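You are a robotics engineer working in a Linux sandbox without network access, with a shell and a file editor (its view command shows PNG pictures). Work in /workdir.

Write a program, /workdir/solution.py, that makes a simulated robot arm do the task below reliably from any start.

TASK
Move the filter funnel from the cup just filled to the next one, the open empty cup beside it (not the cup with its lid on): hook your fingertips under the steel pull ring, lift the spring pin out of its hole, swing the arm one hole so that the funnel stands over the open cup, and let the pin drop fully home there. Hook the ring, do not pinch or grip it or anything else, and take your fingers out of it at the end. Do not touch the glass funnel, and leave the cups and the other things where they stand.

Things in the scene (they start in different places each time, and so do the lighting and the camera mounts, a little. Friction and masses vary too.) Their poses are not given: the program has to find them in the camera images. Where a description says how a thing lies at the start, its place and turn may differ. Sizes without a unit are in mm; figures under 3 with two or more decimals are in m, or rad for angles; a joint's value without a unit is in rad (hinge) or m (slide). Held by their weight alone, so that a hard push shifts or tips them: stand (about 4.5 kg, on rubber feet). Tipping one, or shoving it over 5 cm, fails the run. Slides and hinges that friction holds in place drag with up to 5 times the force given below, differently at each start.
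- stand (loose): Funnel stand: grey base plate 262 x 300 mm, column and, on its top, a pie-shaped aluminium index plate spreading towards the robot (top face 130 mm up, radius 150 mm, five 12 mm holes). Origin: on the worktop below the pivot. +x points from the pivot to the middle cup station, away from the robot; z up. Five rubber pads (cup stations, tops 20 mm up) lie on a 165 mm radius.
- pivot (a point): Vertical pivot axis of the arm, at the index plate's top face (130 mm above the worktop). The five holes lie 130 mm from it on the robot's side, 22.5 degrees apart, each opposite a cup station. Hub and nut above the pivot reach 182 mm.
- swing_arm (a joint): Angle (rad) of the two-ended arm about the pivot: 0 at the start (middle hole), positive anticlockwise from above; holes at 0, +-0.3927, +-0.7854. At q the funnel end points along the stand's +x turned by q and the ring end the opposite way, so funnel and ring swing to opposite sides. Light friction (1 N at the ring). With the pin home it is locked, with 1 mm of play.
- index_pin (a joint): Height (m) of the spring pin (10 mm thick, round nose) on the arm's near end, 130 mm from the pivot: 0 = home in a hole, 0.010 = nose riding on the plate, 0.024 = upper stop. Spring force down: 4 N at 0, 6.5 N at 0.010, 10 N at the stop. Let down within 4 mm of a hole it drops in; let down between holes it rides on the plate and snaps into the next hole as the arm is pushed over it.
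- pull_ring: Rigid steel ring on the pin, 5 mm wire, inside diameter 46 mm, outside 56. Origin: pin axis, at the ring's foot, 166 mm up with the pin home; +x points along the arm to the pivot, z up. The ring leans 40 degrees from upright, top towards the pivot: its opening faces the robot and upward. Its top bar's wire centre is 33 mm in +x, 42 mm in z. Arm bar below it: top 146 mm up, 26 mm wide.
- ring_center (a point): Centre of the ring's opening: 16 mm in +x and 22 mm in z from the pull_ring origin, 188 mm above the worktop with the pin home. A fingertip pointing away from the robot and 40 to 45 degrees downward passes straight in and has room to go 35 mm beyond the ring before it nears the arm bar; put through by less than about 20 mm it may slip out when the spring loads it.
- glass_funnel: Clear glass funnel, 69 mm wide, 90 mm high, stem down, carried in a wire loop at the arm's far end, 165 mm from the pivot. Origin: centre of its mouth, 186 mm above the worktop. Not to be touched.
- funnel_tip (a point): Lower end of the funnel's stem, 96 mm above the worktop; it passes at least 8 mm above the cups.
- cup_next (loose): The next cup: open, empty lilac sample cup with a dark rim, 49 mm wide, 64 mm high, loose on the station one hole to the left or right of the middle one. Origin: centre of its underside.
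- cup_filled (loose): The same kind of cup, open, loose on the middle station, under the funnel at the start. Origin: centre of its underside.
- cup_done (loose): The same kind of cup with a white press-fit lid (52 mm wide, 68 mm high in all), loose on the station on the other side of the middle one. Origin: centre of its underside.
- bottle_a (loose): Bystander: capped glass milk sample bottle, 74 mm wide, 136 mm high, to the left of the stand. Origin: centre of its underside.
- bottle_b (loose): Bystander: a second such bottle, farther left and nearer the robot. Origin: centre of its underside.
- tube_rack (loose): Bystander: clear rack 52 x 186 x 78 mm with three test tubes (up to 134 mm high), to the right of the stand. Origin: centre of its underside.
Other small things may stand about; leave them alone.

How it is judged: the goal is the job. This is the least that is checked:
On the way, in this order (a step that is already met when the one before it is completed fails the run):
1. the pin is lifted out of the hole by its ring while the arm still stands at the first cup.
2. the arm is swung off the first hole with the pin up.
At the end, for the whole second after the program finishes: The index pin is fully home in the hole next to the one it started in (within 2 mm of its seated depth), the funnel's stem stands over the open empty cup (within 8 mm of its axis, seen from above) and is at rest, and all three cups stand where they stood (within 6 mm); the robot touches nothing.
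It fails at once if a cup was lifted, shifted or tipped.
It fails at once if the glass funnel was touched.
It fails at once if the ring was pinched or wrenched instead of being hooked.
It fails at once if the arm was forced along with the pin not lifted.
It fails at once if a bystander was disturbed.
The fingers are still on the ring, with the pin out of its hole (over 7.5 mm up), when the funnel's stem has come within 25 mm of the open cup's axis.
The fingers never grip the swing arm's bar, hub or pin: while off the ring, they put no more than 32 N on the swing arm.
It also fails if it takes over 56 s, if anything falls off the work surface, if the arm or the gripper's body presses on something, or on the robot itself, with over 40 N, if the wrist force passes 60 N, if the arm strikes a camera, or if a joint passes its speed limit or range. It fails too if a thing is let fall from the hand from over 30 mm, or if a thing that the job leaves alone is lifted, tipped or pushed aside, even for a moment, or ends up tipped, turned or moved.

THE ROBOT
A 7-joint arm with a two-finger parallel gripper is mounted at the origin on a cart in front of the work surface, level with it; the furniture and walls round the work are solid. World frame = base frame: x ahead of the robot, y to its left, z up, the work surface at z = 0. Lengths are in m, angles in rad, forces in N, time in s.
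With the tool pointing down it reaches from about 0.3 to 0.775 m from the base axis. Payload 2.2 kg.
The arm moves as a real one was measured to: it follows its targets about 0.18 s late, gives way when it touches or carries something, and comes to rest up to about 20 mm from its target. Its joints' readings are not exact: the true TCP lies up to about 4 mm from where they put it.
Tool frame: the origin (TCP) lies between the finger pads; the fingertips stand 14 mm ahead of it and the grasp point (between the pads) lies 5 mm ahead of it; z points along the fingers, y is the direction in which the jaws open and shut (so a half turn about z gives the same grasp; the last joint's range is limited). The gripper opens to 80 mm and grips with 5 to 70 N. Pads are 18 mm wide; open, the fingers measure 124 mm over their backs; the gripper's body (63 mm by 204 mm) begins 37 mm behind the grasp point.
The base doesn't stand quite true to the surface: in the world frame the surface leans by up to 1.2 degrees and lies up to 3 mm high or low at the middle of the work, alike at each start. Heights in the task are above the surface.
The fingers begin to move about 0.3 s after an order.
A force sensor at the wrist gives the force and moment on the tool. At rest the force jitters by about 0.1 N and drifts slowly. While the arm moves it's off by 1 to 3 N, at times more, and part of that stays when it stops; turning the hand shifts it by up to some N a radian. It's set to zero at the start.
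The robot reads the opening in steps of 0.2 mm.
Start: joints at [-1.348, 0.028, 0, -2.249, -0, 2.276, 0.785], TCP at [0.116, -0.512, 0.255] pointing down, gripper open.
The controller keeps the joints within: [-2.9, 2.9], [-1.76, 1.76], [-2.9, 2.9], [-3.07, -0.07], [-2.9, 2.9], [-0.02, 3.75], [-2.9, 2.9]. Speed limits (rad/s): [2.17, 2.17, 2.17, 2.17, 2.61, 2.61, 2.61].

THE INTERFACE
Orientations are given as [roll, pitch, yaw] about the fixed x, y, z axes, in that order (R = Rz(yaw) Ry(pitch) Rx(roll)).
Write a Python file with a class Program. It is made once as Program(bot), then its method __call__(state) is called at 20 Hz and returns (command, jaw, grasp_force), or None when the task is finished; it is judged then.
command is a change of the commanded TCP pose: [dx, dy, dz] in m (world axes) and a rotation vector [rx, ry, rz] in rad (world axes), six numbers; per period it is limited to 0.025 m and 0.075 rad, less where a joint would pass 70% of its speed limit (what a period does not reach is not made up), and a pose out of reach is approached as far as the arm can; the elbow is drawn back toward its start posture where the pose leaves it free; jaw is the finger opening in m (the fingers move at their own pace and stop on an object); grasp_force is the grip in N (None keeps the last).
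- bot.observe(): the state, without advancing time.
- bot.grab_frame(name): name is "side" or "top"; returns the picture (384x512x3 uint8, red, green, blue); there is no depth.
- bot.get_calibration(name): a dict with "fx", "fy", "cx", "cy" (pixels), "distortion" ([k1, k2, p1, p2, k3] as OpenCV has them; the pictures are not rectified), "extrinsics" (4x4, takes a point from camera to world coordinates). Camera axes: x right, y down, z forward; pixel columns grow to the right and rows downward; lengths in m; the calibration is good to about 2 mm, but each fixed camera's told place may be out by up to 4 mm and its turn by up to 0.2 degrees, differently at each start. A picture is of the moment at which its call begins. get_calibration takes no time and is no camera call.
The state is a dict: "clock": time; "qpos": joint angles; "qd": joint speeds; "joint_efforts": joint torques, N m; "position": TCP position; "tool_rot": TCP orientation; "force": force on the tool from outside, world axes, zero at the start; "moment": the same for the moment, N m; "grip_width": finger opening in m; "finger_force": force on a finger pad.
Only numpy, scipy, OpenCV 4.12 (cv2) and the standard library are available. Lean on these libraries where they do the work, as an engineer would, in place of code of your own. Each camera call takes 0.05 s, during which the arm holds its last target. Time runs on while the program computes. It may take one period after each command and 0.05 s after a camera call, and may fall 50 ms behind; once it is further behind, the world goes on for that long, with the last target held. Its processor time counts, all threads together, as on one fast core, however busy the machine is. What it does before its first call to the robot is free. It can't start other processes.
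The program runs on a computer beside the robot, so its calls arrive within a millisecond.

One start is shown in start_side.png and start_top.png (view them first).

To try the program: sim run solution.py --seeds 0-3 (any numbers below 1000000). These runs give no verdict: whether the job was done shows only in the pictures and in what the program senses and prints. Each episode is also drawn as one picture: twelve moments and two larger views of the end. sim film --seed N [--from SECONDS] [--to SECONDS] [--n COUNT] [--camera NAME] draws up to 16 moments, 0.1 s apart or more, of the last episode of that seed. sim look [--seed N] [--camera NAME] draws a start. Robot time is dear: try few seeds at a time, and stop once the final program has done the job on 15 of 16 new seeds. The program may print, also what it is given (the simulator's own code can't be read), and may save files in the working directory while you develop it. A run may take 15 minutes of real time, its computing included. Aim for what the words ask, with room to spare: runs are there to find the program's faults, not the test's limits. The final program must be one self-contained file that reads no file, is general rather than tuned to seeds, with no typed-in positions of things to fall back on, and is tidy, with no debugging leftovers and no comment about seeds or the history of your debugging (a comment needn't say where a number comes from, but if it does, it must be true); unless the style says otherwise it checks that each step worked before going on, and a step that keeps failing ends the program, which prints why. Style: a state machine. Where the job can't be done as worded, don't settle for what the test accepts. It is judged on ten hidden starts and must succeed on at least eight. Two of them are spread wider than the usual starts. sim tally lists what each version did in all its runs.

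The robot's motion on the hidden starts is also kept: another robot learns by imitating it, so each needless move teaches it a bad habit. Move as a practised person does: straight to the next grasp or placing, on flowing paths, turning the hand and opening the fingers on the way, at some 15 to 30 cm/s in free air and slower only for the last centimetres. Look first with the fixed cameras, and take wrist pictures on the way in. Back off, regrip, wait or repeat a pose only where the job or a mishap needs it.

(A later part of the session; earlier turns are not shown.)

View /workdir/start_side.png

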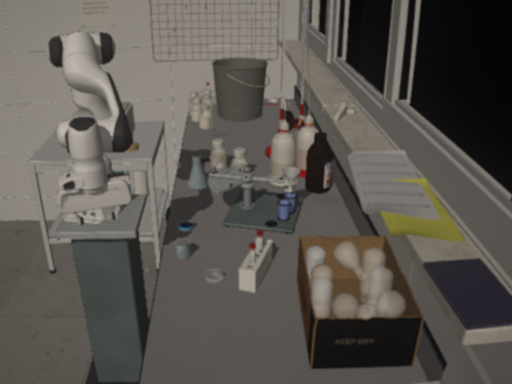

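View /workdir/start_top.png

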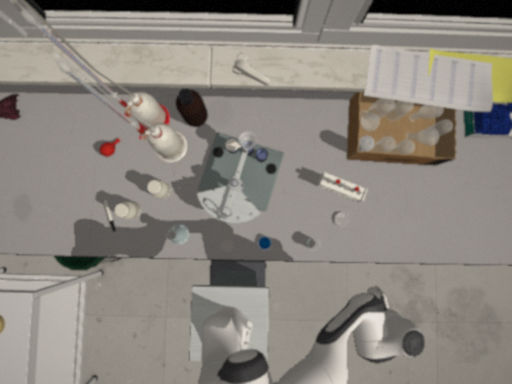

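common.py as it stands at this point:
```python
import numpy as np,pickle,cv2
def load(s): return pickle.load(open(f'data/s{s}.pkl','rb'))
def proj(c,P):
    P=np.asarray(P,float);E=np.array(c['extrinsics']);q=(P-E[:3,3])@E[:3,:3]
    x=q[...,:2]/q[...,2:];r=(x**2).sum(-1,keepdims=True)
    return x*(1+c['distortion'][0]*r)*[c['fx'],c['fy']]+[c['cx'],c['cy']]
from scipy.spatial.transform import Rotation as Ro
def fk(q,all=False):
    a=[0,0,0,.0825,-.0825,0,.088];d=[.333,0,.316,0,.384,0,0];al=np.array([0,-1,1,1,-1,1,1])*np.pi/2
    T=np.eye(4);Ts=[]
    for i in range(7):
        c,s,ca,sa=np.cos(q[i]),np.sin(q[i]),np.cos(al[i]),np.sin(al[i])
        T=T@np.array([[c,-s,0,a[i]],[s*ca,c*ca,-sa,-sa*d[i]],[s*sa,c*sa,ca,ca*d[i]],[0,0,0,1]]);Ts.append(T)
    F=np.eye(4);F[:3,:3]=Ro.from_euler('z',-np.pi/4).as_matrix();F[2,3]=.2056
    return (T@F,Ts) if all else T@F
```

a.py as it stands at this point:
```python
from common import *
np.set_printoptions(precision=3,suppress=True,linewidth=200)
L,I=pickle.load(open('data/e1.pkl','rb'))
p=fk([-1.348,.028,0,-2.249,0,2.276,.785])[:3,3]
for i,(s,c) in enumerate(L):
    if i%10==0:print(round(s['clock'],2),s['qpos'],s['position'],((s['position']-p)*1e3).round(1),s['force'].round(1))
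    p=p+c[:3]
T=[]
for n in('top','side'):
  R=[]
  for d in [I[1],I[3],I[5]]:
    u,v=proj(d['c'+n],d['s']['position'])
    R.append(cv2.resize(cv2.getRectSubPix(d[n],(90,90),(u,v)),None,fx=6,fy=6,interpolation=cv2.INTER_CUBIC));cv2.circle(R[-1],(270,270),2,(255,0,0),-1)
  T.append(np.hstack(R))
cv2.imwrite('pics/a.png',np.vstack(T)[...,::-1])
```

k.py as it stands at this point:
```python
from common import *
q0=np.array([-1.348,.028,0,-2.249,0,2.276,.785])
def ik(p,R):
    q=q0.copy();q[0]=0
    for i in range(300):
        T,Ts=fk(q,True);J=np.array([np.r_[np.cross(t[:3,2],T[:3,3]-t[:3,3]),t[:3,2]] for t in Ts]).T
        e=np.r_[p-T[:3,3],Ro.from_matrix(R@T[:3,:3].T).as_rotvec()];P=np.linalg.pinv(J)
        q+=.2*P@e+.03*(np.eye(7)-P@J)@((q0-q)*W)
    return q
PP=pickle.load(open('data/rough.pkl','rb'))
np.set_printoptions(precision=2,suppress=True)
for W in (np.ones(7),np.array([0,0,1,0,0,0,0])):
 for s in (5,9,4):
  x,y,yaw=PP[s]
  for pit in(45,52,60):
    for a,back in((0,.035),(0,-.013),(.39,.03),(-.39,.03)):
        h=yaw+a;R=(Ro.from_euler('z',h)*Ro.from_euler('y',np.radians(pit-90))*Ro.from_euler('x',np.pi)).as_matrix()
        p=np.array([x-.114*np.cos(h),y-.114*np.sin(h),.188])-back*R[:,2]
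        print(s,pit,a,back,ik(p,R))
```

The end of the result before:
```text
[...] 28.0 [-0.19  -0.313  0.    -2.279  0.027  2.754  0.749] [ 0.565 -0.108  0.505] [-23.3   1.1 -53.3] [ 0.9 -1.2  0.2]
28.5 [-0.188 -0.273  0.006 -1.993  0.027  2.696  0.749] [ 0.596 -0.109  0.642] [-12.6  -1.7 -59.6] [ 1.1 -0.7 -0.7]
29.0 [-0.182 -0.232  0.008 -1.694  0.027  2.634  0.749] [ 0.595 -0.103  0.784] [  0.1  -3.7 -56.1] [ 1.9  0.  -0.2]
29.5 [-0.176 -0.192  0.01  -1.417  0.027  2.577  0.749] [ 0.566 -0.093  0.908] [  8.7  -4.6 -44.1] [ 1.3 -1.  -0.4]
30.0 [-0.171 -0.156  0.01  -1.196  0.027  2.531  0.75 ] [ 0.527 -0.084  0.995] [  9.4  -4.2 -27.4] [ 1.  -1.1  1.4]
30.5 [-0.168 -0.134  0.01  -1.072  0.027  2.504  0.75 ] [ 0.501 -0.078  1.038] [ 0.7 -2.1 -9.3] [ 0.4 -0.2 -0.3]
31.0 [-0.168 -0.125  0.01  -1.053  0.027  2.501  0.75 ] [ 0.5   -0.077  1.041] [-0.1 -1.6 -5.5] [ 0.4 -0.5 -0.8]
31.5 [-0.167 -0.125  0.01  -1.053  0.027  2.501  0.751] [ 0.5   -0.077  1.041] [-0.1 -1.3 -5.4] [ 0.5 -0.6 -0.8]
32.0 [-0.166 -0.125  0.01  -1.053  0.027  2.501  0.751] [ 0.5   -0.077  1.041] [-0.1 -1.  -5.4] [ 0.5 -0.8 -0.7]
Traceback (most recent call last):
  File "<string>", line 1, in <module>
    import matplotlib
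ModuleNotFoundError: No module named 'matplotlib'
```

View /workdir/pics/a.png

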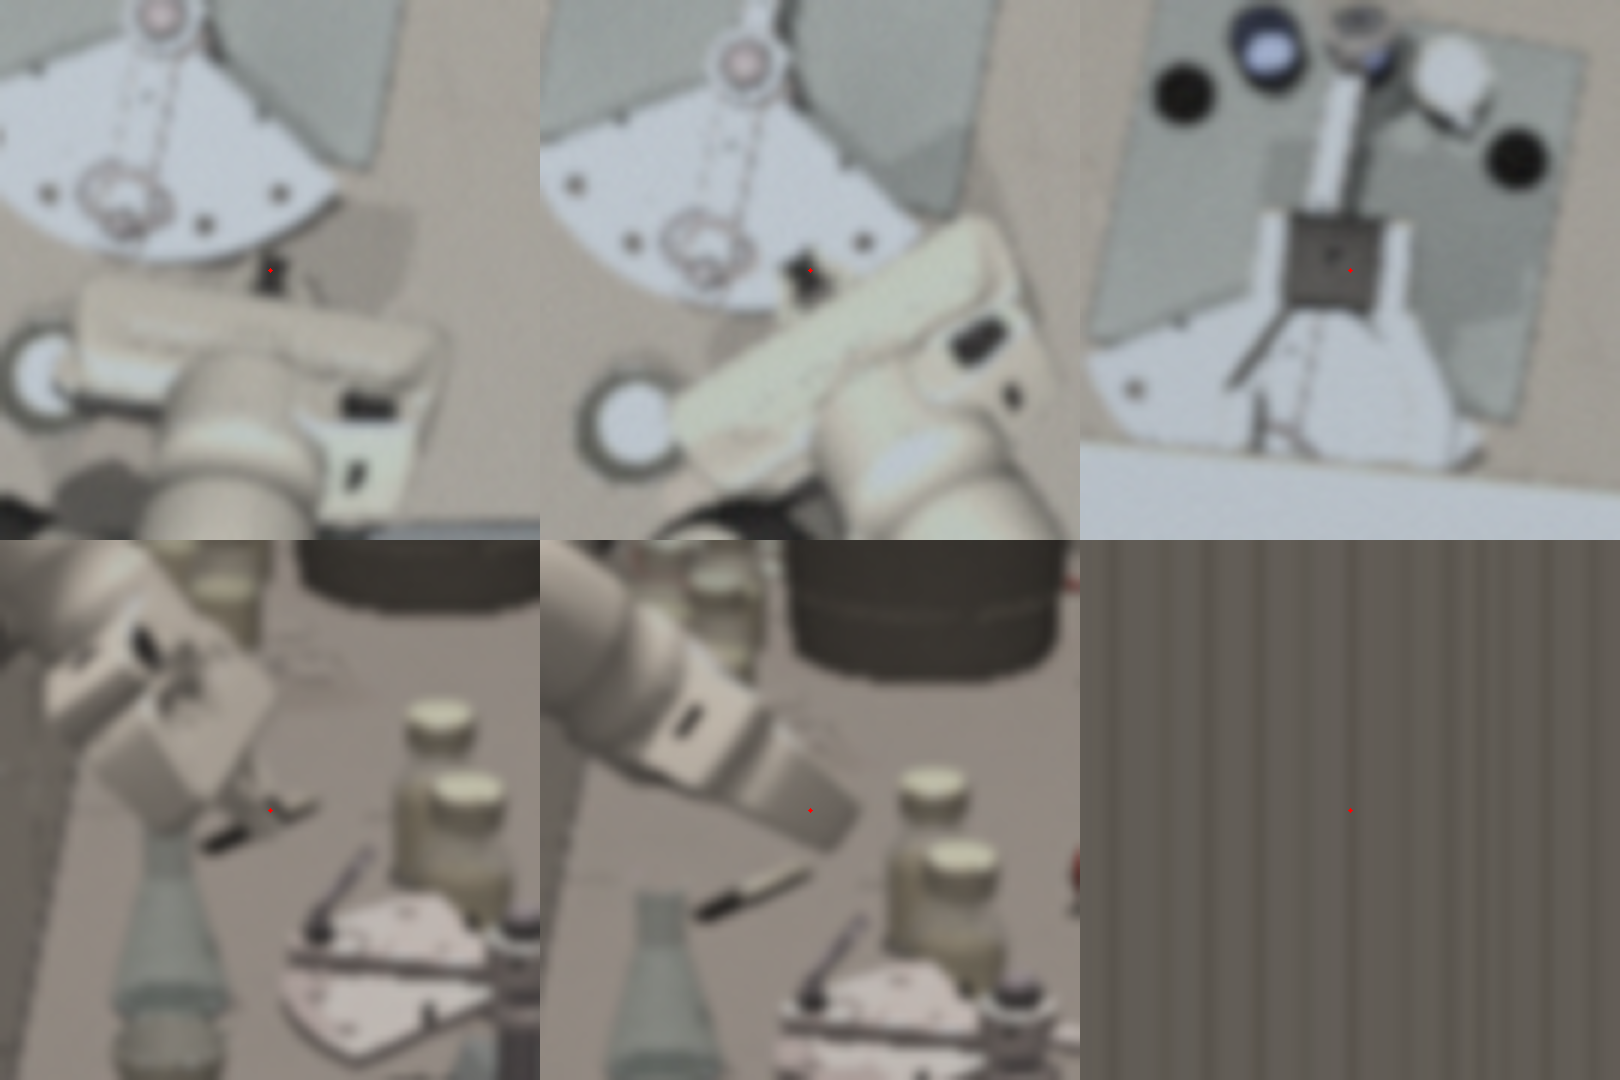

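```bash
cd /workdir; cat > id.py <<'E'
from common import *
from scipy.optimize import least_squares
np.set_printoptions(precision=3,suppress=True,linewidth=200)
L,I=pickle.load(open('data/e1.pkl','rb'))
q0=np.array([-1.348,.028,0,-2.249,0,2.276,.785]);Q=np.array([s['qpos'] for s,c in L])
def jac(q):
    T,Ts=fk(q,True);Ts=np.array(Ts);return T,np.c_[np.cross(Ts[:,:3,2],T[:3,3]-Ts[:,:3,3]),Ts[:,:3,2]].T
def sim(lam,k,W,it,ex):
    q=q0.copy();o=[]
    for s,c in L:
        o.append(q.copy());T=fk(q);p=T[:3,3]+c[:3];R=Ro.from_rotvec(c[3:]).as_matrix()@T[:3,:3]
        for i in range(it):
            T,J=jac(q);e=np.r_[p-T[:3,3],Ro.from_matrix(R@T[:3,:3].T).as_rotvec()];P=J.T@np.linalg.inv(J@J.T+lam**2*np.eye(6))
            q=q+P@e+k/it*(np.eye(7)-(np.linalg.pinv(J) if ex else P)@J)@((q0-q)*W)
    return np.array(o)
if __name__=='__main__':
  best=[]
  for W in ([1]*7,[0,0,1,0,0,0,0],[0,1,1,1,1,1,0],[0,1,1,1,0,0,0],[0,1,1,1,1,1,1]):
    for k in(0,.002,.005,.01,.02,.05,.1):
        o=sim(.01,k,np.array(W),3,1);r=np.sqrt(((o[:-3]-Q[3:])**2).mean());print(W,k,r);best.append((r,W,k,o))
  o=min(best,key=lambda b:b[0])[3]
  for i in range(0,len(Q)-3,20):print(i,o[i],Q[i+3]-o[i])
E
python3 id.py
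```

```text
[1, 1, 1, 1, 1, 1, 1] 0 0.14663907316844085
[1, 1, 1, 1, 1, 1, 1] 0.002 0.05509940218800017
[1, 1, 1, 1, 1, 1, 1] 0.005 0.08822047870006994
[1, 1, 1, 1, 1, 1, 1] 0.01 0.142856231045766
[1, 1, 1, 1, 1, 1, 1] 0.02 0.18390833509186336
[1, 1, 1, 1, 1, 1, 1] 0.05 0.2128224198668209
[1, 1, 1, 1, 1, 1, 1] 0.1 0.22256257317492945
[0, 0, 1, 0, 0, 0, 0] 0 0.14663907316844085
[0, 0, 1, 0, 0, 0, 0] 0.002 0.14755353388908826
[0, 0, 1, 0, 0, 0, 0] 0.005 0.15057160994791383
[0, 0, 1, 0, 0, 0, 0] 0.01 0.1595785196272557
[0, 0, 1, 0, 0, 0, 0] 0.02 0.1870361709455222
[0, 0, 1, 0, 0, 0, 0] 0.05 0.26047866005027226
[0, 0, 1, 0, 0, 0, 0] 0.1 0.31210661413329077
[0, 1, 1, 1, 1, 1, 0] 0 0.14663907316844085
[0, 1, 1, 1, 1, 1, 0] 0.002 0.07976000840290218
[0, 1, 1, 1, 1, 1, 0] 0.005 0.03849736401882767
[0, 1, 1, 1, 1, 1, 0] 0.01 0.046050831139430454
[0, 1, 1, 1, 1, 1, 0] 0.02 0.06270772695148433
[0, 1, 1, 1, 1, 1, 0] 0.05 0.07978892558880916
[0, 1, 1, 1, 1, 1, 0] 0.1 0.09140034563924641
[0, 1, 1, 1, 0, 0, 0] 0 0.14663907316844085
[0, 1, 1, 1, 0, 0, 0] 0.002 0.16472162456240524
[0, 1, 1, 1, 0, 0, 0] 0.005 0.1918824409821719
[0, 1, 1, 1, 0, 0, 0] 0.01 0.23084751529615283
[0, 1, 1, 1, 0, 0, 0] 0.02 0.28019931148895133
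[0, 1, 1, 1, 0, 0, 0] 0.05 0.3305645258807314
[0, 1, 1, 1, 0, 0, 0] 0.1 0.35107444649588454
[0, 1, 1, 1, 1, 1, 1] 0 0.14663907316844085
[0, 1, 1, 1, 1, 1, 1] 0.002 0.058298588431268346
[0, 1, 1, 1, 1, 1, 1] 0.005 0.11522361563553464
[0, 1, 1, 1, 1, 1, 1] 0.01 0.15821020868771338
[0, 1, 1, 1, 1, 1, 1] 0.02 0.17915823546637402
[0, 1, 1, 1, 1, 1, 1] 0.05 0.1906622291440739
[0, 1, 1, 1, 1, 1, 1] 0.1 0.19395303320880633
0 [-1.348  0.028  0.    -2.249  0.     2.276  0.785] [-0.    -0.     0.    -0.004  0.     0.001  0.   ]
20 [-1.195 -0.097  0.145 -2.431  0.023  2.515  0.768] [ 0.011  0.047 -0.023  0.04  -0.021 -0.016  0.017]
40 [-0.727 -0.334  0.286 -2.759  0.316  2.947  0.557] [ 0.029  0.053 -0.052  0.033 -0.095 -0.006  0.093]
60 [-0.225 -0.443  0.152 -2.928  0.493  3.19   0.421] [-0.005  0.03  -0.025  0.005 -0.143  0.004  0.126]
80 [-0.222 -0.444  0.144 -2.93   0.468  3.191  0.44 ] [-0.006  0.028 -0.02   0.005 -0.118  0.004  0.103]
100 [-0.22  -0.444  0.136 -2.932  0.445  3.192  0.457] [-0.008  0.029 -0.012  0.007 -0.094  0.003  0.086]
120 [-0.152 -0.332  0.062 -2.896  0.424  3.272  0.459] [-0.02  -0.029  0.007 -0.031 -0.073 -0.009  0.075]
140 [-0.119 -0.294  0.024 -2.885  0.399  3.3    0.474] [-0.018 -0.02   0.01  -0.027 -0.049 -0.005  0.059]
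160 [-0.123 -0.295  0.022 -2.886  0.38   3.3    0.489] [-0.015 -0.019  0.009 -0.026 -0.038 -0.005  0.043]
180 [-0.054 -0.296  0.021 -2.888  0.352  3.3    0.511] [-0.022 -0.019  0.01  -0.024 -0.034 -0.005  0.022]
200 [-0.032 -0.296  0.02  -2.889  0.332  3.3    0.527] [-0.018 -0.018  0.008 -0.023 -0.032 -0.005  0.013]
220 [-0.035 -0.297  0.019 -2.89   0.315  3.3    0.54 ] [-0.015 -0.018  0.006 -0.022 -0.031 -0.005  0.012]
240 [-0.084 -0.316 -0.071 -2.842  0.234  3.124  0.392] [ 0.002  0.002 -0.003 -0.028 -0.042  0.042  0.069]
260 [ 0.444 -0.44  -0.667 -2.784  0.464  2.956 -0.206] [-0.011  0.032  0.009 -0.018 -0.074  0.048  0.09 ]
280 [ 0.798 -0.651 -0.983 -2.762  0.551  3.042 -0.541] [-0.014  0.024  0.004 -0.015 -0.058  0.002  0.065]
300 [ 0.797 -0.651 -0.983 -2.761  0.553  3.041 -0.542] [-0.012  0.02   0.001 -0.015 -0.045  0.002  0.05 ]
320 [ 0.797 -0.65  -0.982 -2.761  0.555  3.041 -0.544] [-0.011  0.019  0.    -0.015 -0.034  0.002  0.039]
340 [ 0.797 -0.65  -0.981 -2.761  0.558  3.041 -0.546] [-0.01   0.019 -0.    -0.014 -0.024  0.002  0.03 ]
360 [ 0.796 -0.649 -0.98  -2.761  0.56   3.04  -0.548] [-0.009  0.019 -0.001 -0.014 -0.016  0.003  0.023]
380 [ 0.796 -0.649 -0.98  -2.76   0.562  3.04  -0.549] [-0.009  0.018  0.001 -0.013 -0.009  0.003  0.017]
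400 [ 0.796 -0.648 -0.979 -2.76   0.564  3.04  -0.551] [-0.009  0.018  0.002 -0.013 -0.002  0.003  0.012]
420 [ 0.503 -0.477 -0.713 -2.715  0.498  2.858 -0.239] [ 0.015 -0.035 -0.012 -0.03   0.058  0.032 -0.082]
440 [ 0.04  -0.364 -0.259 -2.66   0.156  2.77   0.444] [-0.013 -0.016  0.019 -0.033  0.071  0.031 -0.083]
460 [-0.161 -0.35  -0.043 -2.65  -0.037  2.8    0.811] [-0.027 -0.018  0.035 -0.026  0.07   0.001 -0.07 ]
480 [-0.163 -0.35  -0.041 -2.65  -0.035  2.8    0.81 ] [-0.027 -0.018  0.033 -0.026  0.066  0.001 -0.064]
500 [-0.165 -0.35  -0.038 -2.65  -0.033  2.8    0.809] [-0.025 -0.018  0.031 -0.026  0.062  0.001 -0.061]
520 [-0.167 -0.35  -0.036 -2.65  -0.031  2.8    0.807] [-0.023 -0.018  0.029 -0.026  0.059  0.001 -0.059]
540 [-0.16  -0.311 -0.032 -2.392 -0.023  2.748  0.802] [-0.03  -0.025  0.028 -0.059  0.05   0.041 -0.053]
560 [-0.147 -0.225 -0.024 -1.825 -0.012  2.635  0.793] [-0.039 -0.036  0.031 -0.078  0.039  0.043 -0.044]
580 [-0.139 -0.139 -0.016 -1.258 -0.006  2.522  0.788] [-0.036 -0.041  0.026 -0.085  0.032  0.04  -0.038]
600 [-0.136 -0.1   -0.012 -1.    -0.003  2.47   0.786] [-0.032 -0.03   0.022 -0.06   0.03   0.032 -0.036]
620 [-0.137 -0.1   -0.012 -1.    -0.003  2.47   0.786] [-0.03  -0.025  0.022 -0.053  0.03   0.031 -0.036]
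```

```bash
cd /workdir; cat > solution.py <<'E'
"""Index the funnel stand by one hole: hook the pull ring, lift, swing, lower, withdraw.

The shut fingers serve as the hook. The top camera finds the stand and the open cup, aims
the fingertips at the ring and measures the swing; the wrist force tells when the ring
hangs on the fingers and when it has left them.
"""
from collections import deque
from enum import Enum, auto
from itertools import permutations

import cv2
import numpy as np
from scipy.interpolate import BPoly
from scipy.ndimage import gaussian_filter, gaussian_filter1d, maximum_filter
from scipy.spatial.transform import Rotation, Slerp

# Robot (m, rad, s, N throughout)
DT = 0.05
UP = np.array([0.0, 0.0, 1.0])
LINK_A = (0, 0, 0, 0.0825, -0.0825, 0, 0.088)
LINK_D = (0.333, 0, 0.316, 0, 0.384, 0, 0.2056)
LINK_TWIST = np.array([0, -1, 1, 1, -1, 1, 1]) * np.pi / 2
JOINT_ZERO = np.array([0, 0, 0, 0, 0, 0, np.pi / 4])
JOINT_MIN = np.array([-2.9, -1.76, -2.9, -3.07, -2.9, -0.02, -2.9])
JOINT_MAX = np.array([2.9, 1.76, 2.9, -0.07, 2.9, 3.75, 2.9])
JOINT_SPEED = np.array([2.17] * 4 + [2.61] * 3)
ELBOW_PULL = 0.003          # share of the way to the start posture, per period
TIP_AHEAD = 0.014           # fingertips ahead of the TCP
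PAD_AHEAD = 0.005           # middle of the finger pads ahead of the TCP
PAD_HALF = 0.009            # the shut pads form a dark cube of this half size

# Stand
HOLE_STEP = np.pi / 8
HOLE_CIRCLE, HOLE_RADIUS, PLATE_TOP = 0.130, 0.006, 0.130
STATION_CIRCLE, STATION_RADIUS, STATION_TOP = 0.165, 0.021, 0.020
CUP_TOP = 0.086
BAR_TOP, BAR_HALF_WIDTH = 0.146, 0.010      # the funnel end of the swing arm
RING_CIRCLE, RING_HEIGHT, RING_LEAN = 0.114, 0.188, np.radians(40)

# Job
TRAVEL_SPEED = 0.28
STANDOFF = 0.020            # fingertips before the ring, on the way in and out
HOOK_DEPTH = 0.026          # fingertips beyond the ring
PIN_LIFT = 0.017            # midway between clearing the plate and the upper stop
TOUCH_FORCE = 2.5           # the ring rests on the fingers
CARRY_FORCE = 5.0           # the fingers carry the spring
BLOCKED_FORCE = 9.0         # something stands in the way of the free fingers
OVERLOAD_FORCE = 20.0
OVER_HOLE = 0.0015          # pin from the hole's axis before it is let down
IN_HOLE = 0.0025            # the same afterwards, play and measuring error included
MAX_TRIES = 3


class Failure(Exception):
    """The job cannot go on; the message says why."""


def polar(radius, angle, height=0.0):
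    return np.stack(np.broadcast_arrays(radius * np.cos(angle), radius * np.sin(angle), height), -1)


def smoothstep(x):
    x = np.clip(x, 0.0, 1.0)
    return x * x * (3 - 2 * x)


def ease(duration):
    """Progress from 0 to 1, one value per period, starting and ending at rest."""
    steps = max(int(round(duration / DT)), 1)
    return smoothstep(np.arange(1, steps + 1) / steps)


def grid(half_x, half_y, step):
    """Points of a rectangle about the origin in the x-y plane."""
    nx, ny = round(half_x / step), round(half_y / step)
    x, y = np.mgrid[-nx:nx + 1, -ny:ny + 1] * step
    return np.stack([x, y, np.zeros_like(x)], -1)


# ---------------------------------------------------------------- vision

class View:
    """One picture from the top camera, read at world points."""

    def __init__(self, bot):
        self.image = bot.grab_frame("top").astype(np.float32)
        self.calibration = bot.get_calibration("top")
        self.pose = np.asarray(self.calibration["extrinsics"], float)

    def colour(self, points):
        """Colours seen at a 2-D array of world points."""
        cal = self.calibration
        k1, k2, p1, p2, k3 = cal["distortion"]
        local = (points - self.pose[:3, 3]) @ self.pose[:3, :3]
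        x, y = local[..., 0] / local[..., 2], local[..., 1] / local[..., 2]
        r2 = x * x + y * y
        gain = 1 + r2 * (k1 + r2 * (k2 + r2 * k3))
        u = cal["cx"] + cal["fx"] * (x * gain + 2 * p1 * x * y + p2 * (r2 + 2 * x * x))
        v = cal["cy"] + cal["fy"] * (y * gain + 2 * p2 * x * y + p1 * (r2 + 2 * y * y))
        return cv2.remap(self.image, u.astype(np.float32), v.astype(np.float32),
                         cv2.INTER_CUBIC, borderMode=cv2.BORDER_REPLICATE).clip(0, 255)

    def grey(self, points):
        return self.colour(points).mean(-1)

    def find_dark(self, centre, heading, is_dark, half_size, search):
        """Look for a level dark shape near `centre`; return its offset and correlation."""
        step, blur = 0.0005, 0.0025
        template = gaussian_filter(-is_dark(grid(*half_size, step)).astype(np.float32), blur / step)
        turn = Rotation.from_euler("z", heading).as_matrix()
        area = grid(half_size[0] + search, half_size[1] + search, step)
        scores = cv2.matchTemplate(self.grey(centre + area @ turn.T), template, cv2.TM_CCOEFF_NORMED)
        _, best, _, (column, row) = cv2.minMaxLoc(scores)
        return turn @ grid(search, search, step)[row, column], best

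    def find_disc(self, centre, radius, search):
        return self.find_dark(centre, 0.0, lambda p: np.linalg.norm(p, axis=-1) < radius,
                              (radius + 0.006,) * 2, search)


class Stand:
    """Pose of the funnel stand. Angles are swing arm angles."""

    def __init__(self, origin, yaw):
        self.origin, self.yaw = origin, yaw

    @classmethod
    def from_outer_stations(cls, left, right):
        yaw = np.arctan2(right[0] - left[0], left[1] - right[1])
        middle = polar(STATION_CIRCLE * np.cos(2 * HOLE_STEP), yaw, STATION_TOP)
        return cls((left + right) / 2 - middle, yaw)

    def point(self, radius, angle, height):
        """A point on the funnel's side of the pivot, or on the ring's if the radius is negative."""
        return self.origin + polar(radius, self.yaw + angle, height)

    def ring(self, angle):
        return self.point(-RING_CIRCLE, angle, RING_HEIGHT)

    def ring_normal(self, angle):
        return polar(np.cos(RING_LEAN), self.yaw + angle, -np.sin(RING_LEAN))


def station_candidates(view):
    """Dark spots on the worktop of the size of an empty cup station."""
    step = 0.004
    points = grid(0.36, 0.60, step) + [0.66, 0.0, STATION_TOP]
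    distance = np.linalg.norm(grid(0.032, 0.032, step), axis=-1)
    inside = distance < STATION_RADIUS - 0.003
    around = abs(distance - STATION_RADIUS - 0.006) < 0.003
    contrast = cv2.filter2D(np.log(view.grey(points) + 5), -1, around / around.sum() - inside / inside.sum())
    peaks = (contrast == maximum_filter(contrast, 7)) & (contrast > 0.25)
    return points[peaks][np.argsort(-contrast[peaks])[:30]]


def find_stand(view):
    """Find the two empty outer stations; confirm and refine by the index plate's holes."""
    span = 2 * STATION_CIRCLE * np.sin(2 * HOLE_STEP)
    best, best_score = None, 1.3
    for pair in permutations(station_candidates(view), 2):
        across = pair[0] - pair[1]
        if abs(np.linalg.norm(across) - span) > 0.012 or across[1] < 0.3 * span:
            continue
        shifts, station_scores = zip(*(view.find_disc(p, STATION_RADIUS, 0.008) for p in pair))
        if min(station_scores) < 0.55:
            continue
        stand = Stand.from_outer_stations(*np.add(pair, shifts))
        holes = stand.point(-HOLE_CIRCLE, HOLE_STEP * np.array([-2, -1, 1, 2]), PLATE_TOP)
        shifts, hole_scores = zip(*(view.find_disc(p, HOLE_RADIUS, 0.007) for p in holes))
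        score = np.mean(station_scores) + np.median(hole_scores)
        if score > best_score:
            best, best_score = Stand(stand.origin + np.median(shifts, 0), stand.yaw), score
    return best


def find_open_cup(view, stand):
    """Arm angle of the open cup, or None: the lid is light all over, the open cup dark lilac."""
    patch = grid(0.014, 0.014, 0.002)
    left, right = (view.colour(stand.point(STATION_CIRCLE, angle, CUP_TOP) + patch)[..., :2].mean()
                   for angle in (HOLE_STEP, -HOLE_STEP))
    if min(left, right) > 0.85 * max(left, right):
        return None
    return HOLE_STEP if left < right else -HOLE_STEP


def find_arm_angle(view, stand):
    """Angle of the swing arm, from the two edges of the light bar that carries the funnel."""
    def slope(angle, sideways):
        """Brightness gradient across the bar, one column per angle or sideways offset."""
        radii = np.linspace(0.060, 0.115, 12)[:, None]
        points = stand.point(radii, angle, BAR_TOP) + polar(sideways, stand.yaw + angle + np.pi / 2)
        nudge = polar(0.0015, stand.yaw + angle + np.pi / 2)
        return np.median(view.grey(points + nudge) - view.grey(points - nudge), 0)

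    angles = np.arange(-1.5 * HOLE_STEP, 1.5 * HOLE_STEP, 0.002)
    rising = gaussian_filter1d(slope(angles, -BAR_HALF_WIDTH), 5)
    falling = gaussian_filter1d(-slope(angles, BAR_HALF_WIDTH), 5)
    both = np.minimum(rising, falling)
    if both.max() < 2.0:
        return None
    near = abs(angles - angles[both.argmax()]) < 0.04
    return np.mean([angles[near][edge[near].argmax()] for edge in (rising, falling)])


def find_finger_offset(view, position, rotation):
    """Where the camera sees the shut pads, less where the joints put them; None if unclear."""
    upper_face = position + rotation.apply([PAD_HALF, 0.0, PAD_AHEAD])
    axis = rotation.apply(UP)
    half_length = PAD_HALF * np.hypot(*axis[:2])
    offset, score = view.find_dark(
        upper_face, np.arctan2(axis[1], axis[0]),
        lambda p: (abs(p[..., 0]) < half_length) & (abs(p[..., 1]) < PAD_HALF),
        (half_length + 0.005, PAD_HALF + 0.005), 0.014)
    return offset if score > 0.6 else None


# ---------------------------------------------------------------- planning

def kinematics(joints):
    """TCP pose (4x4) and Jacobian."""
    pose, frames = np.eye(4), []
    for angle, a, d, twist in zip(joints - JOINT_ZERO, LINK_A, LINK_D, LINK_TWIST):
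        c, s, ct, st = np.cos(angle), np.sin(angle), np.cos(twist), np.sin(twist)
        pose = pose @ np.array([[c, -s, 0, a], [s * ct, c * ct, -st, -st * d],
                                [s * st, c * st, ct, ct * d], [0, 0, 0, 1]])
        frames.append(pose)
    axes, origins = np.array(frames)[:, :3, 2], np.array(frames)[:, :3, 3]
    return pose, np.hstack([np.cross(axes, pose[:3, 3] - origins), axes]).T


def predict_joints(start, positions, rotations, periods):
    """Joint angles along a path whose poses lie `periods` control periods apart."""
    joints, track = start, [start]
    for position, rotation in zip(positions, rotations):
        pose, jacobian = kinematics(joints)
        error = np.r_[position - pose[:3, 3], cv2.Rodrigues(rotation @ pose[:3, :3].T)[0].ravel()]
        pull = ELBOW_PULL * periods * (start - joints)
        damped = jacobian @ jacobian.T + 1e-4 * np.eye(6)
        joints = joints + pull + jacobian.T @ np.linalg.solve(damped, error - jacobian @ pull)
        track.append(joints)
    return np.array(track)


def hook_position(stand, angle, axis, depth):
    """TCP position that puts the fingertips, pointing along `axis`, `depth` beyond the ring."""
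    return stand.ring(angle) + (depth - TIP_AHEAD) * axis


def approach_path(start, start_rotation, stand, rotation):
    """One sweep that comes down in front of the ring: positions and rotations per period."""
    axis = rotation.apply(UP)
    end = hook_position(stand, 0.0, axis, -STANDOFF)
    above = end + 0.07 * UP - 0.01 * axis
    midway = (start + above) / 2
    midway[:2] *= np.hypot(*start[:2]) / np.hypot(*midway[:2])      # bow away from the robot's base
    midway[2] = above[2]
    curve = BPoly(np.array([start, midway, above, end])[:, None], [0, 1])
    knots = np.linspace(0, 1, 200)
    length = np.r_[0, np.cumsum(np.linalg.norm(np.diff(curve(knots), axis=0), axis=1))]
    speed = np.sqrt(np.minimum(1.4 * length, 0.5 * (length[-1] - length))).clip(0.02, TRAVEL_SPEED)
    time = np.r_[0, np.cumsum(2 * np.diff(length) / (speed[1:] + speed[:-1]))]
    ticks = np.arange(DT, time[-1] + DT, DT)
    turn = Slerp([0, 1], Rotation.concatenate([start_rotation, rotation]))
    return curve(np.interp(ticks, time, knots)), turn(smoothstep(ticks / (0.92 * time[-1])))


def hand_rotation_cost(joints, start, start_rotation, stand, goal, rotation):
    """How far the job, done with this hand rotation, eats into the joints' reserves."""
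    stride = 3
    positions, rotations = approach_path(start, start_rotation, stand, rotation)
    axis = rotation.apply(UP)
    work = [hook_position(stand, share * goal, axis, depth) + lift * UP for share, depth, lift in (
        (0, -STANDOFF, 0), (0, 0, 0), (0, HOOK_DEPTH, 0), (0, HOOK_DEPTH, 0.025), (0.5, HOOK_DEPTH, 0.025),
        (1, HOOK_DEPTH, 0.025), (1, HOOK_DEPTH, 0), (1, 0, 0), (1, -STANDOFF, 0))]
    track = predict_joints(joints, [*positions[::stride], *work],
                           [*rotations.as_matrix()[::stride], *[rotation.as_matrix()] * len(work)], stride)
    margin = min((track - JOINT_MIN).min(), (JOINT_MAX - track).min())
    speed = (abs(np.diff(track[:-len(work)], axis=0)) / (stride * DT) / JOINT_SPEED).max()
    return 10 * max(0.10 - margin, 0) + max(speed - 0.6, 0)


def choose_hand_rotation(joints, start, start_rotation, stand, goal):
    """One hand rotation for the whole job, as square to the ring as the joints allow.

    The ring is near the base, where a hand that points outwards folds the elbow and the
    wrist almost to their limits; pointing it more steeply or a little aside unfolds them.
    """
    options = sorted((np.hypot(steeper, 1.2 * aside), steeper, aside)
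                     for steeper in np.radians([0, 3, 6, 9, 12, 16])
                     for aside in np.radians([0, -6, 6, -12, 12]))
    best, best_cost = None, np.inf
    for skew, steeper, aside in options:
        if skew >= best_cost:
            break
        rotation = Rotation.from_euler("xyz", [np.pi, steeper - np.pi / 4, stand.yaw + goal / 2 + aside])
        cost = skew + hand_rotation_cost(joints, start, start_rotation, stand, goal, rotation)
        if cost < best_cost:
            best, best_cost = rotation, cost
    return best


# ---------------------------------------------------------------- motion

class Servo:
    """Turns TCP targets into commands, making up for the arm's sag and joint friction."""

    GAIN, INTEGRAL_GAIN, MAX_BIAS = 0.5, 3.5, 0.035

    def __init__(self, state):
        self.tare = np.zeros(3)
        self.forces = deque(maxlen=4)
        self.sense(state)
        self.sent, self.sent_rotation = self.position, self.rotation
        self.targets = deque([self.position] * 6, maxlen=6)
        self.bias = np.zeros(3)

    def sense(self, state):
        self.joints = np.array(state["qpos"])
        self.position = np.array(state["position"])
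        self.rotation = Rotation.from_euler("xyz", state["tool_rot"])
        self.forces.append(np.array(state["force"]))

    def zero_force(self):
        self.tare = np.mean(self.forces, 0)

    @property
    def force(self):
        return self.forces[-1] - self.tare

    @property
    def load(self):
        """Downward force on the fingers."""
        return -self.force[2]

    @property
    def axis(self):
        return self.rotation.apply(UP)

    @property
    def target(self):
        return self.targets[-1]

    def command(self, target, rotation=None):
        """The action for one period, with the fingers shut."""
        due = np.mean(list(self.targets)[:4], 0)        # the arm follows its targets late
        error = due - self.position
        self.bias = np.clip(self.bias + self.INTEGRAL_GAIN * DT * error, -self.MAX_BIAS, self.MAX_BIAS)
        self.targets.append(target)
        step = target + self.bias + self.GAIN * error - self.sent
        step *= 0.02 / max(np.linalg.norm(step), 0.02)
        self.sent = self.sent + step
        turn = np.zeros(3)
        if rotation is not None:
            turn, self.sent_rotation = (rotation * self.sent_rotation.inv()).as_rotvec(), rotation
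        return np.r_[step, turn], 0.0, 20.0


# ---------------------------------------------------------------- the job

class State(Enum):
    LOCATE = auto()
    APPROACH = auto()
    HOOK = auto()
    LIFT = auto()
    SWING = auto()
    LOWER = auto()
    WITHDRAW = auto()
    VERIFY = auto()
    DONE = auto()


class Program:
    """State machine. Each state yields one action per period and returns the next state."""

    def __init__(self, bot):
        self.bot = bot
        self.servo = Servo(bot.observe())
        self.stand = None
        self.goal = None                    # arm angle of the open cup
        self.angle = 0.0                    # arm angle at which the ring was last seen
        self.angle_zero = 0.0               # the camera's reading of the arm in the first hole
        self.finger_offset = np.zeros(3)    # fingers by the camera, less fingers by the joints
        self.lifted = np.zeros(3)           # hand's way from the ring's centre to holding the pin up
        self.pickup_height = None           # TCP height at which the seated pin's ring met the fingers
        self.mishaps = {}
        self.actions = self.run()

    def __call__(self, state):
        self.servo.sense(state)
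        return next(self.actions, None)

    def run(self):
        handlers = {State.LOCATE: self.locate, State.APPROACH: self.approach, State.HOOK: self.hook,
                    State.LIFT: self.lift, State.SWING: self.swing, State.LOWER: self.lower,
                    State.WITHDRAW: self.withdraw, State.VERIFY: self.verify}
        self.state = State.LOCATE
        try:
            while self.state is not State.DONE:
                self.state = yield from handlers[self.state]()
            print("Done: the funnel stands over the open cup and the pin is home.")
        except Failure as failure:
            print(f"Stopped in {self.state.name}: {failure}.")

    # helpers

    def mishap(self, what):
        """Note a failed check; the same one failing again and again ends the job."""
        self.mishaps[what] = self.mishaps.get(what, 0) + 1
        if self.mishaps[what] >= MAX_TRIES:
            raise Failure(f"{what}, {MAX_TRIES} times")
        print(f"{self.state.name}: {what}; trying again.")

    def aim(self, depth, axis):
        """TCP target that puts the fingertips `depth` beyond the centre of the resting ring."""
        return hook_position(self.stand, self.angle, axis, depth) - self.finger_offset

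    def measure_angle(self):
        for _ in range(MAX_TRIES):
            angle = find_arm_angle(View(self.bot), self.stand)
            if angle is not None:
                self.angle = angle - self.angle_zero
                return self.angle
        raise Failure("the swing arm cannot be seen")

    def pin_off_hole(self):
        """Distance of the pin from the axis of the goal hole, by the camera."""
        return abs(self.measure_angle() - self.goal) * HOLE_CIRCLE

    def glide(self, end, duration):
        start = self.servo.target
        for share in ease(duration):
            yield self.servo.command(start + share * (end - start))

    def settle(self, tolerance, timeout=0.8):
        """Hold the target until the hand has caught up with it."""
        for _ in range(round(timeout / DT)):
            if np.linalg.norm(self.servo.target - self.servo.position) < tolerance:
                return
            yield self.servo.command(self.servo.target)

    def give_way(self, threshold, normal):
        """This period's sidestep, across `normal`, from a force above `threshold`."""
        force = self.servo.force - (self.servo.force @ normal) * normal
        size = np.linalg.norm(force)
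        return force / max(size, threshold) * np.clip(size - threshold, 0, 6) * 0.003 * DT

    # states

    def locate(self):
        view = View(self.bot)
        self.stand = find_stand(view)
        self.goal = find_open_cup(view, self.stand) if self.stand else None
        self.angle_zero = find_arm_angle(view, self.stand) if self.stand else None
        if self.angle_zero is None or abs(self.angle_zero) > 0.05:
            self.mishap("no stand with its arm in the middle hole was found")
        elif self.goal is None:
            self.mishap("the open cup could not be told from the lidded one")
        else:
            return State.APPROACH
        yield self.servo.command(self.servo.target)
        return State.LOCATE

    def approach(self):
        servo = self.servo
        rotation = choose_hand_rotation(servo.joints, servo.position, servo.rotation, self.stand, self.goal)
        for pose in zip(*approach_path(servo.target, servo.sent_rotation, self.stand, rotation)):
            if np.linalg.norm(servo.force) > OVERLOAD_FORCE:
                raise Failure("the hand met something on its way to the ring")
            yield servo.command(*pose)
        yield from self.settle(0.006, 2.0)
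        if np.linalg.norm(servo.target - servo.position) > 0.012:
            raise Failure("the hand cannot reach the front of the ring")
        return State.HOOK

    def hook(self):
        """Aim by the camera, then slide the shut fingers through the ring."""
        servo = self.servo
        offset = find_finger_offset(View(self.bot), servo.position, servo.rotation)
        if offset is None:
            print("HOOK: the fingertips are not clear in the picture; going in by feel.")
        else:
            self.finger_offset = offset
        axis = servo.axis
        start_error = servo.target - self.aim(-STANDOFF, axis)
        for share in np.r_[ease(1.2), np.ones(4)]:
            if (servo.position - self.aim(0.0, axis)) @ axis < -0.010:
                servo.zero_force()
            if np.linalg.norm(servo.force) > BLOCKED_FORCE:
                yield from self.glide(self.aim(-STANDOFF, axis), 0.6)
                yield from self.settle(0.003)
                self.mishap("the fingers did not pass through the ring")
                return State.HOOK
            self.finger_offset = self.finger_offset - self.give_way(2.0, axis)
            depth = share * (STANDOFF + HOOK_DEPTH) - STANDOFF
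            start_error = 0.6 * start_error
            yield servo.command(self.aim(depth, axis) + start_error)
        return State.LIFT

    def lift(self):
        """Rise until the ring rests on the fingers, then by the pin's lift."""
        servo = self.servo
        start, shift = servo.target, np.zeros(3)
        inward = polar(np.tan(RING_LEAN), self.stand.yaw + self.angle)
        pickup, top, rise = None, 0.035, 0.0
        while rise < top - 0.0003 and np.linalg.norm(servo.force) < OVERLOAD_FORCE:
            if servo.load < TOUCH_FORCE:
                pickup, top = None, 0.035
            elif pickup is None:
                pickup = servo.position[2]
                top = pickup + PIN_LIFT - start[2]
            rise += min(0.035 * DT, 0.0005 + 0.4 * rise, 0.5 * (top - rise))
            shift += self.give_way(6.0, UP)
            # The first, free millimetres follow the ring's lean, which keeps the fingers deep in it.
            yield servo.command(start + shift + rise * UP + min(rise, 0.005) * inward)
        yield from self.settle(0.003)
        self.lifted = servo.target - start
        if pickup is None or servo.load < CARRY_FORCE or servo.position[2] - pickup < 0.012:
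            yield from self.glide(start, 0.8)
            yield from self.withdraw()
            self.mishap("the pin did not come up with the fingers")
            self.measure_angle()
            return State.HOOK
        if self.pickup_height is None:
            self.pickup_height = pickup
        return State.SWING

    def swing(self):
        """Carry the ring round the pivot until the camera sees the pin over the next hole."""
        servo = self.servo
        first = self.measure_angle()
        radius = RING_CIRCLE - 0.008        # the fingers hold the ring's upper part, nearer the pivot
        centre = servo.target - polar(-radius, self.stand.yaw + first)
        for share in ease(0.3 + 0.9 * abs(self.goal - first) / HOLE_STEP):
            if np.linalg.norm(servo.force) > OVERLOAD_FORCE or servo.load < TOUCH_FORCE:
                return State.LOWER
            angle = first + share * (self.goal - first)
            centre = centre + self.give_way(10.0, UP)
            yield servo.command(centre + polar(-radius, self.stand.yaw + angle))
        yield from self.settle(0.001, 0.5)
        if self.pin_off_hole() > OVER_HOLE:
            self.mishap("the pin is not over the hole")
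            return State.SWING
        return State.LOWER

    def lower(self):
        """Let the pin down; it is home if the ring leaves the fingers as low as it met them."""
        servo = self.servo
        start = servo.target
        end = self.aim(HOOK_DEPTH, servo.axis)
        drop = start[2] - end[2]
        release = servo.position[2]
        for share in np.r_[ease(0.9), np.ones(12)]:
            if servo.load > TOUCH_FORCE:
                release = servo.position[2]
            elif share == 1:
                break
            yield servo.command(start - share * drop * UP)
        self.pin_height = release - self.pickup_height
        return State.WITHDRAW

    def withdraw(self):
        """Draw the fingers out through the middle of the ring."""
        servo = self.servo
        axis = servo.axis
        start_error = servo.target - self.aim(HOOK_DEPTH, axis)
        shift = np.zeros(3)
        for share in ease(0.9):
            start_error = 0.7 * start_error
            shift += self.give_way(2.5, axis)
            yield servo.command(self.aim(HOOK_DEPTH - share * (HOOK_DEPTH + STANDOFF), axis) + start_error + shift)
        yield from self.settle(0.004)
        return State.VERIFY

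    def verify(self):
        yield self.servo.command(self.servo.target)
        if self.pin_off_hole() > IN_HOLE or self.pin_height > 0.006:
            self.mishap("the pin is not home in the next hole")
            return State.HOOK
        return State.DONE
E
cat > tv.py <<'E'
from common import *
import solution as S,time
class B:
    def __init__(s,d,i=0):s.d=d;s.i=i
    def grab_frame(s,n):return s.d[n][s.i]
    def get_calibration(s,n):return s.d['c'+n]
if __name__=='__main__':
 PP=pickle.load(open('data/rough.pkl','rb'))
 for s in range(12):
  d=load(s)
  for i in(0,1):
    t=time.process_time();v=S.View(B(d,i));st=S.find_stand(v);g=S.find_open_cup(v,st);t1=time.process_time();a=S.find_arm_angle(v,st);t2=time.process_time()
    r=S.choose_hand_rotation(d['s']['qpos'],d['s']['position'],Ro.from_euler('xyz',d['s']['tool_rot']),st,g);e=r.as_euler('xyz')
    print(s,((st.origin[:2]-PP[s][:2])*1e3).round(1),np.degrees(st.yaw-PP[s][2]).round(2),round(g,2),'arm mm',round(a*130,2),'pitch',round(90+np.degrees(e[1])),'aside',round(np.degrees(e[2]-st.yaw-g/2)),np.round([t1-t,t2-t1,time.process_time()-t2],3),
     [v.colour(st.point(.165,x,.086)+S.grid(.014,.014,.002)).mean((0,1)).round() for x in(g,-g)])
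E
python3 tv.py
```

```text
0 [0.9 0.2] -0.03 -0.39 arm mm 0.25 pitch 51 aside 6 [0.105 0.002 0.034] [array([ 91.,  99., 127.], dtype=float32), array([212., 211., 196.], dtype=float32)]
0 [0.9 0.2] -0.03 -0.39 arm mm 0.25 pitch 51 aside 6 [0.086 0.003 0.032] [array([ 91.,  99., 126.], dtype=float32), array([213., 211., 196.], dtype=float32)]
1 [1.1 0.1] 0.09 0.39 arm mm 2.72 pitch 45 aside 0 [0.094 0.002 0.004] [array([ 84.,  90., 111.], dtype=float32), array([207., 207., 178.], dtype=float32)]
1 [1.1 0.1] 0.09 0.39 arm mm 2.46 pitch 45 aside 0 [0.095 0.002 0.004] [array([ 85.,  90., 111.], dtype=float32), array([207., 207., 178.], dtype=float32)]
2 [1.4 1.2] 0.08 -0.39 arm mm -0.53 pitch 51 aside 0 [0.142 0.003 0.011] [array([71., 76., 97.], dtype=float32), array([221., 218., 201.], dtype=float32)]
2 [1.2 1.2] 0.08 -0.39 arm mm -0.4 pitch 51 aside 0 [0.132 0.002 0.01 ] [array([71., 76., 98.], dtype=float32), array([221., 218., 201.], dtype=float32)]
3 [0.8 1.4] 0.01 -0.39 arm mm -0.79 pitch 51 aside -6 [0.113 0.003 0.035] [array([109., 118., 155.], dtype=float32), array([225., 224., 213.], dtype=float32)]
3 [0.8 1.4] 0.01 -0.39 arm mm -0.53 pitch 51 aside -6 [0.094 0.002 0.028] [array([109., 118., 155.], dtype=float32), array([225., 224., 213.], dtype=float32)]
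4 [2.  0.9] 0.08 0.39 arm mm -1.96 pitch 51 aside -6 [0.116 0.002 0.034] [array([ 96., 104., 125.], dtype=float32), array([190., 199., 206.], dtype=float32)]
4 [2.  0.9] 0.08 0.39 arm mm -1.96 pitch 51 aside -6 [0.113 0.003 0.032] [array([ 96., 104., 125.], dtype=float32), array([190., 198., 206.], dtype=float32)]
5 [2.3 0.5] -0.01 -0.39 arm mm 0.9 pitch 51 aside 0 [0.089 0.002 0.021] [array([101., 106., 130.], dtype=float32), array([187., 196., 208.], dtype=float32)]
5 [2.3 0.5] -0.01 -0.39 arm mm 0.38 pitch 51 aside 0 [0.096 0.002 0.022] [array([101., 106., 131.], dtype=float32), array([187., 195., 208.], dtype=float32)]
6 [0.8 1.4] -0.02 -0.39 arm mm -0.79 pitch 54 aside 0 [0.115 0.002 0.025] [array([ 98., 105., 122.], dtype=float32), array([167., 170., 174.], dtype=float32)]
6 [1.1 1.4] -0.02 -0.39 arm mm -0.66 pitch 54 aside 0 [0.099 0.002 0.027] [array([ 97., 104., 122.], dtype=float32), array([167., 169., 174.], dtype=float32)]
7 [0.6 1. ] -0.06 0.39 arm mm -1.18 pitch 54 aside 0 [0.132 0.003 0.03 ] [array([ 85.,  92., 119.], dtype=float32), array([181., 185., 189.], dtype=float32)]
7 [0.6 1. ] -0.06 0.39 arm mm -1.44 pitch 54 aside 0 [0.125 0.002 0.028] [array([ 85.,  93., 119.], dtype=float32), array([181., 185., 190.], dtype=float32)]
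8 [1.2 1.1] -0.01 -0.39 arm mm -1.44 pitch 54 aside 0 [0.066 0.002 0.026] [array([110., 115., 140.], dtype=float32), array([194., 206., 215.], dtype=float32)]
8 [1.2 1.1] -0.01 -0.39 arm mm -1.18 pitch 54 aside 0 [0.046 0.002 0.029] [array([110., 114., 140.], dtype=float32), array([193., 206., 215.], dtype=float32)]
9 [1.  0.8] -0.03 -0.39 arm mm 0.25 pitch 51 aside 6 [0.081 0.003 0.035] [array([ 85.,  91., 115.], dtype=float32), array([199., 204., 208.], dtype=float32)]
9 [1.  0.8] -0.03 -0.39 arm mm 0.38 pitch 51 aside 6 [0.072 0.002 0.035] [array([ 85.,  91., 115.], dtype=float32), array([199., 204., 208.], dtype=float32)]
10 [1.6 0.4] -0.02 0.39 arm mm 0.38 pitch 51 aside 6 [0.132 0.002 0.032] [array([103., 109., 136.], dtype=float32), array([230., 223., 213.], dtype=float32)]
10 [1.6 0.4] -0.02 0.39 arm mm 0.25 pitch 51 aside 6 [0.116 0.002 0.032] [array([103., 109., 136.], dtype=float32), array([230., 223., 213.], dtype=float32)]
11 [2.9 0.1] -0.11 0.39 arm mm 2.07 pitch 48 aside 6 [0.093 0.002 0.025] [array([64., 70., 91.], dtype=float32), array([203., 202., 186.], dtype=float32)]
11 [2.9 0.4] 0.01 0.39 arm mm 2.07 pitch 48 aside 6 [0.114 0.002 0.025] [array([64., 70., 91.], dtype=float32), array([203., 202., 186.], dtype=float32)]
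```

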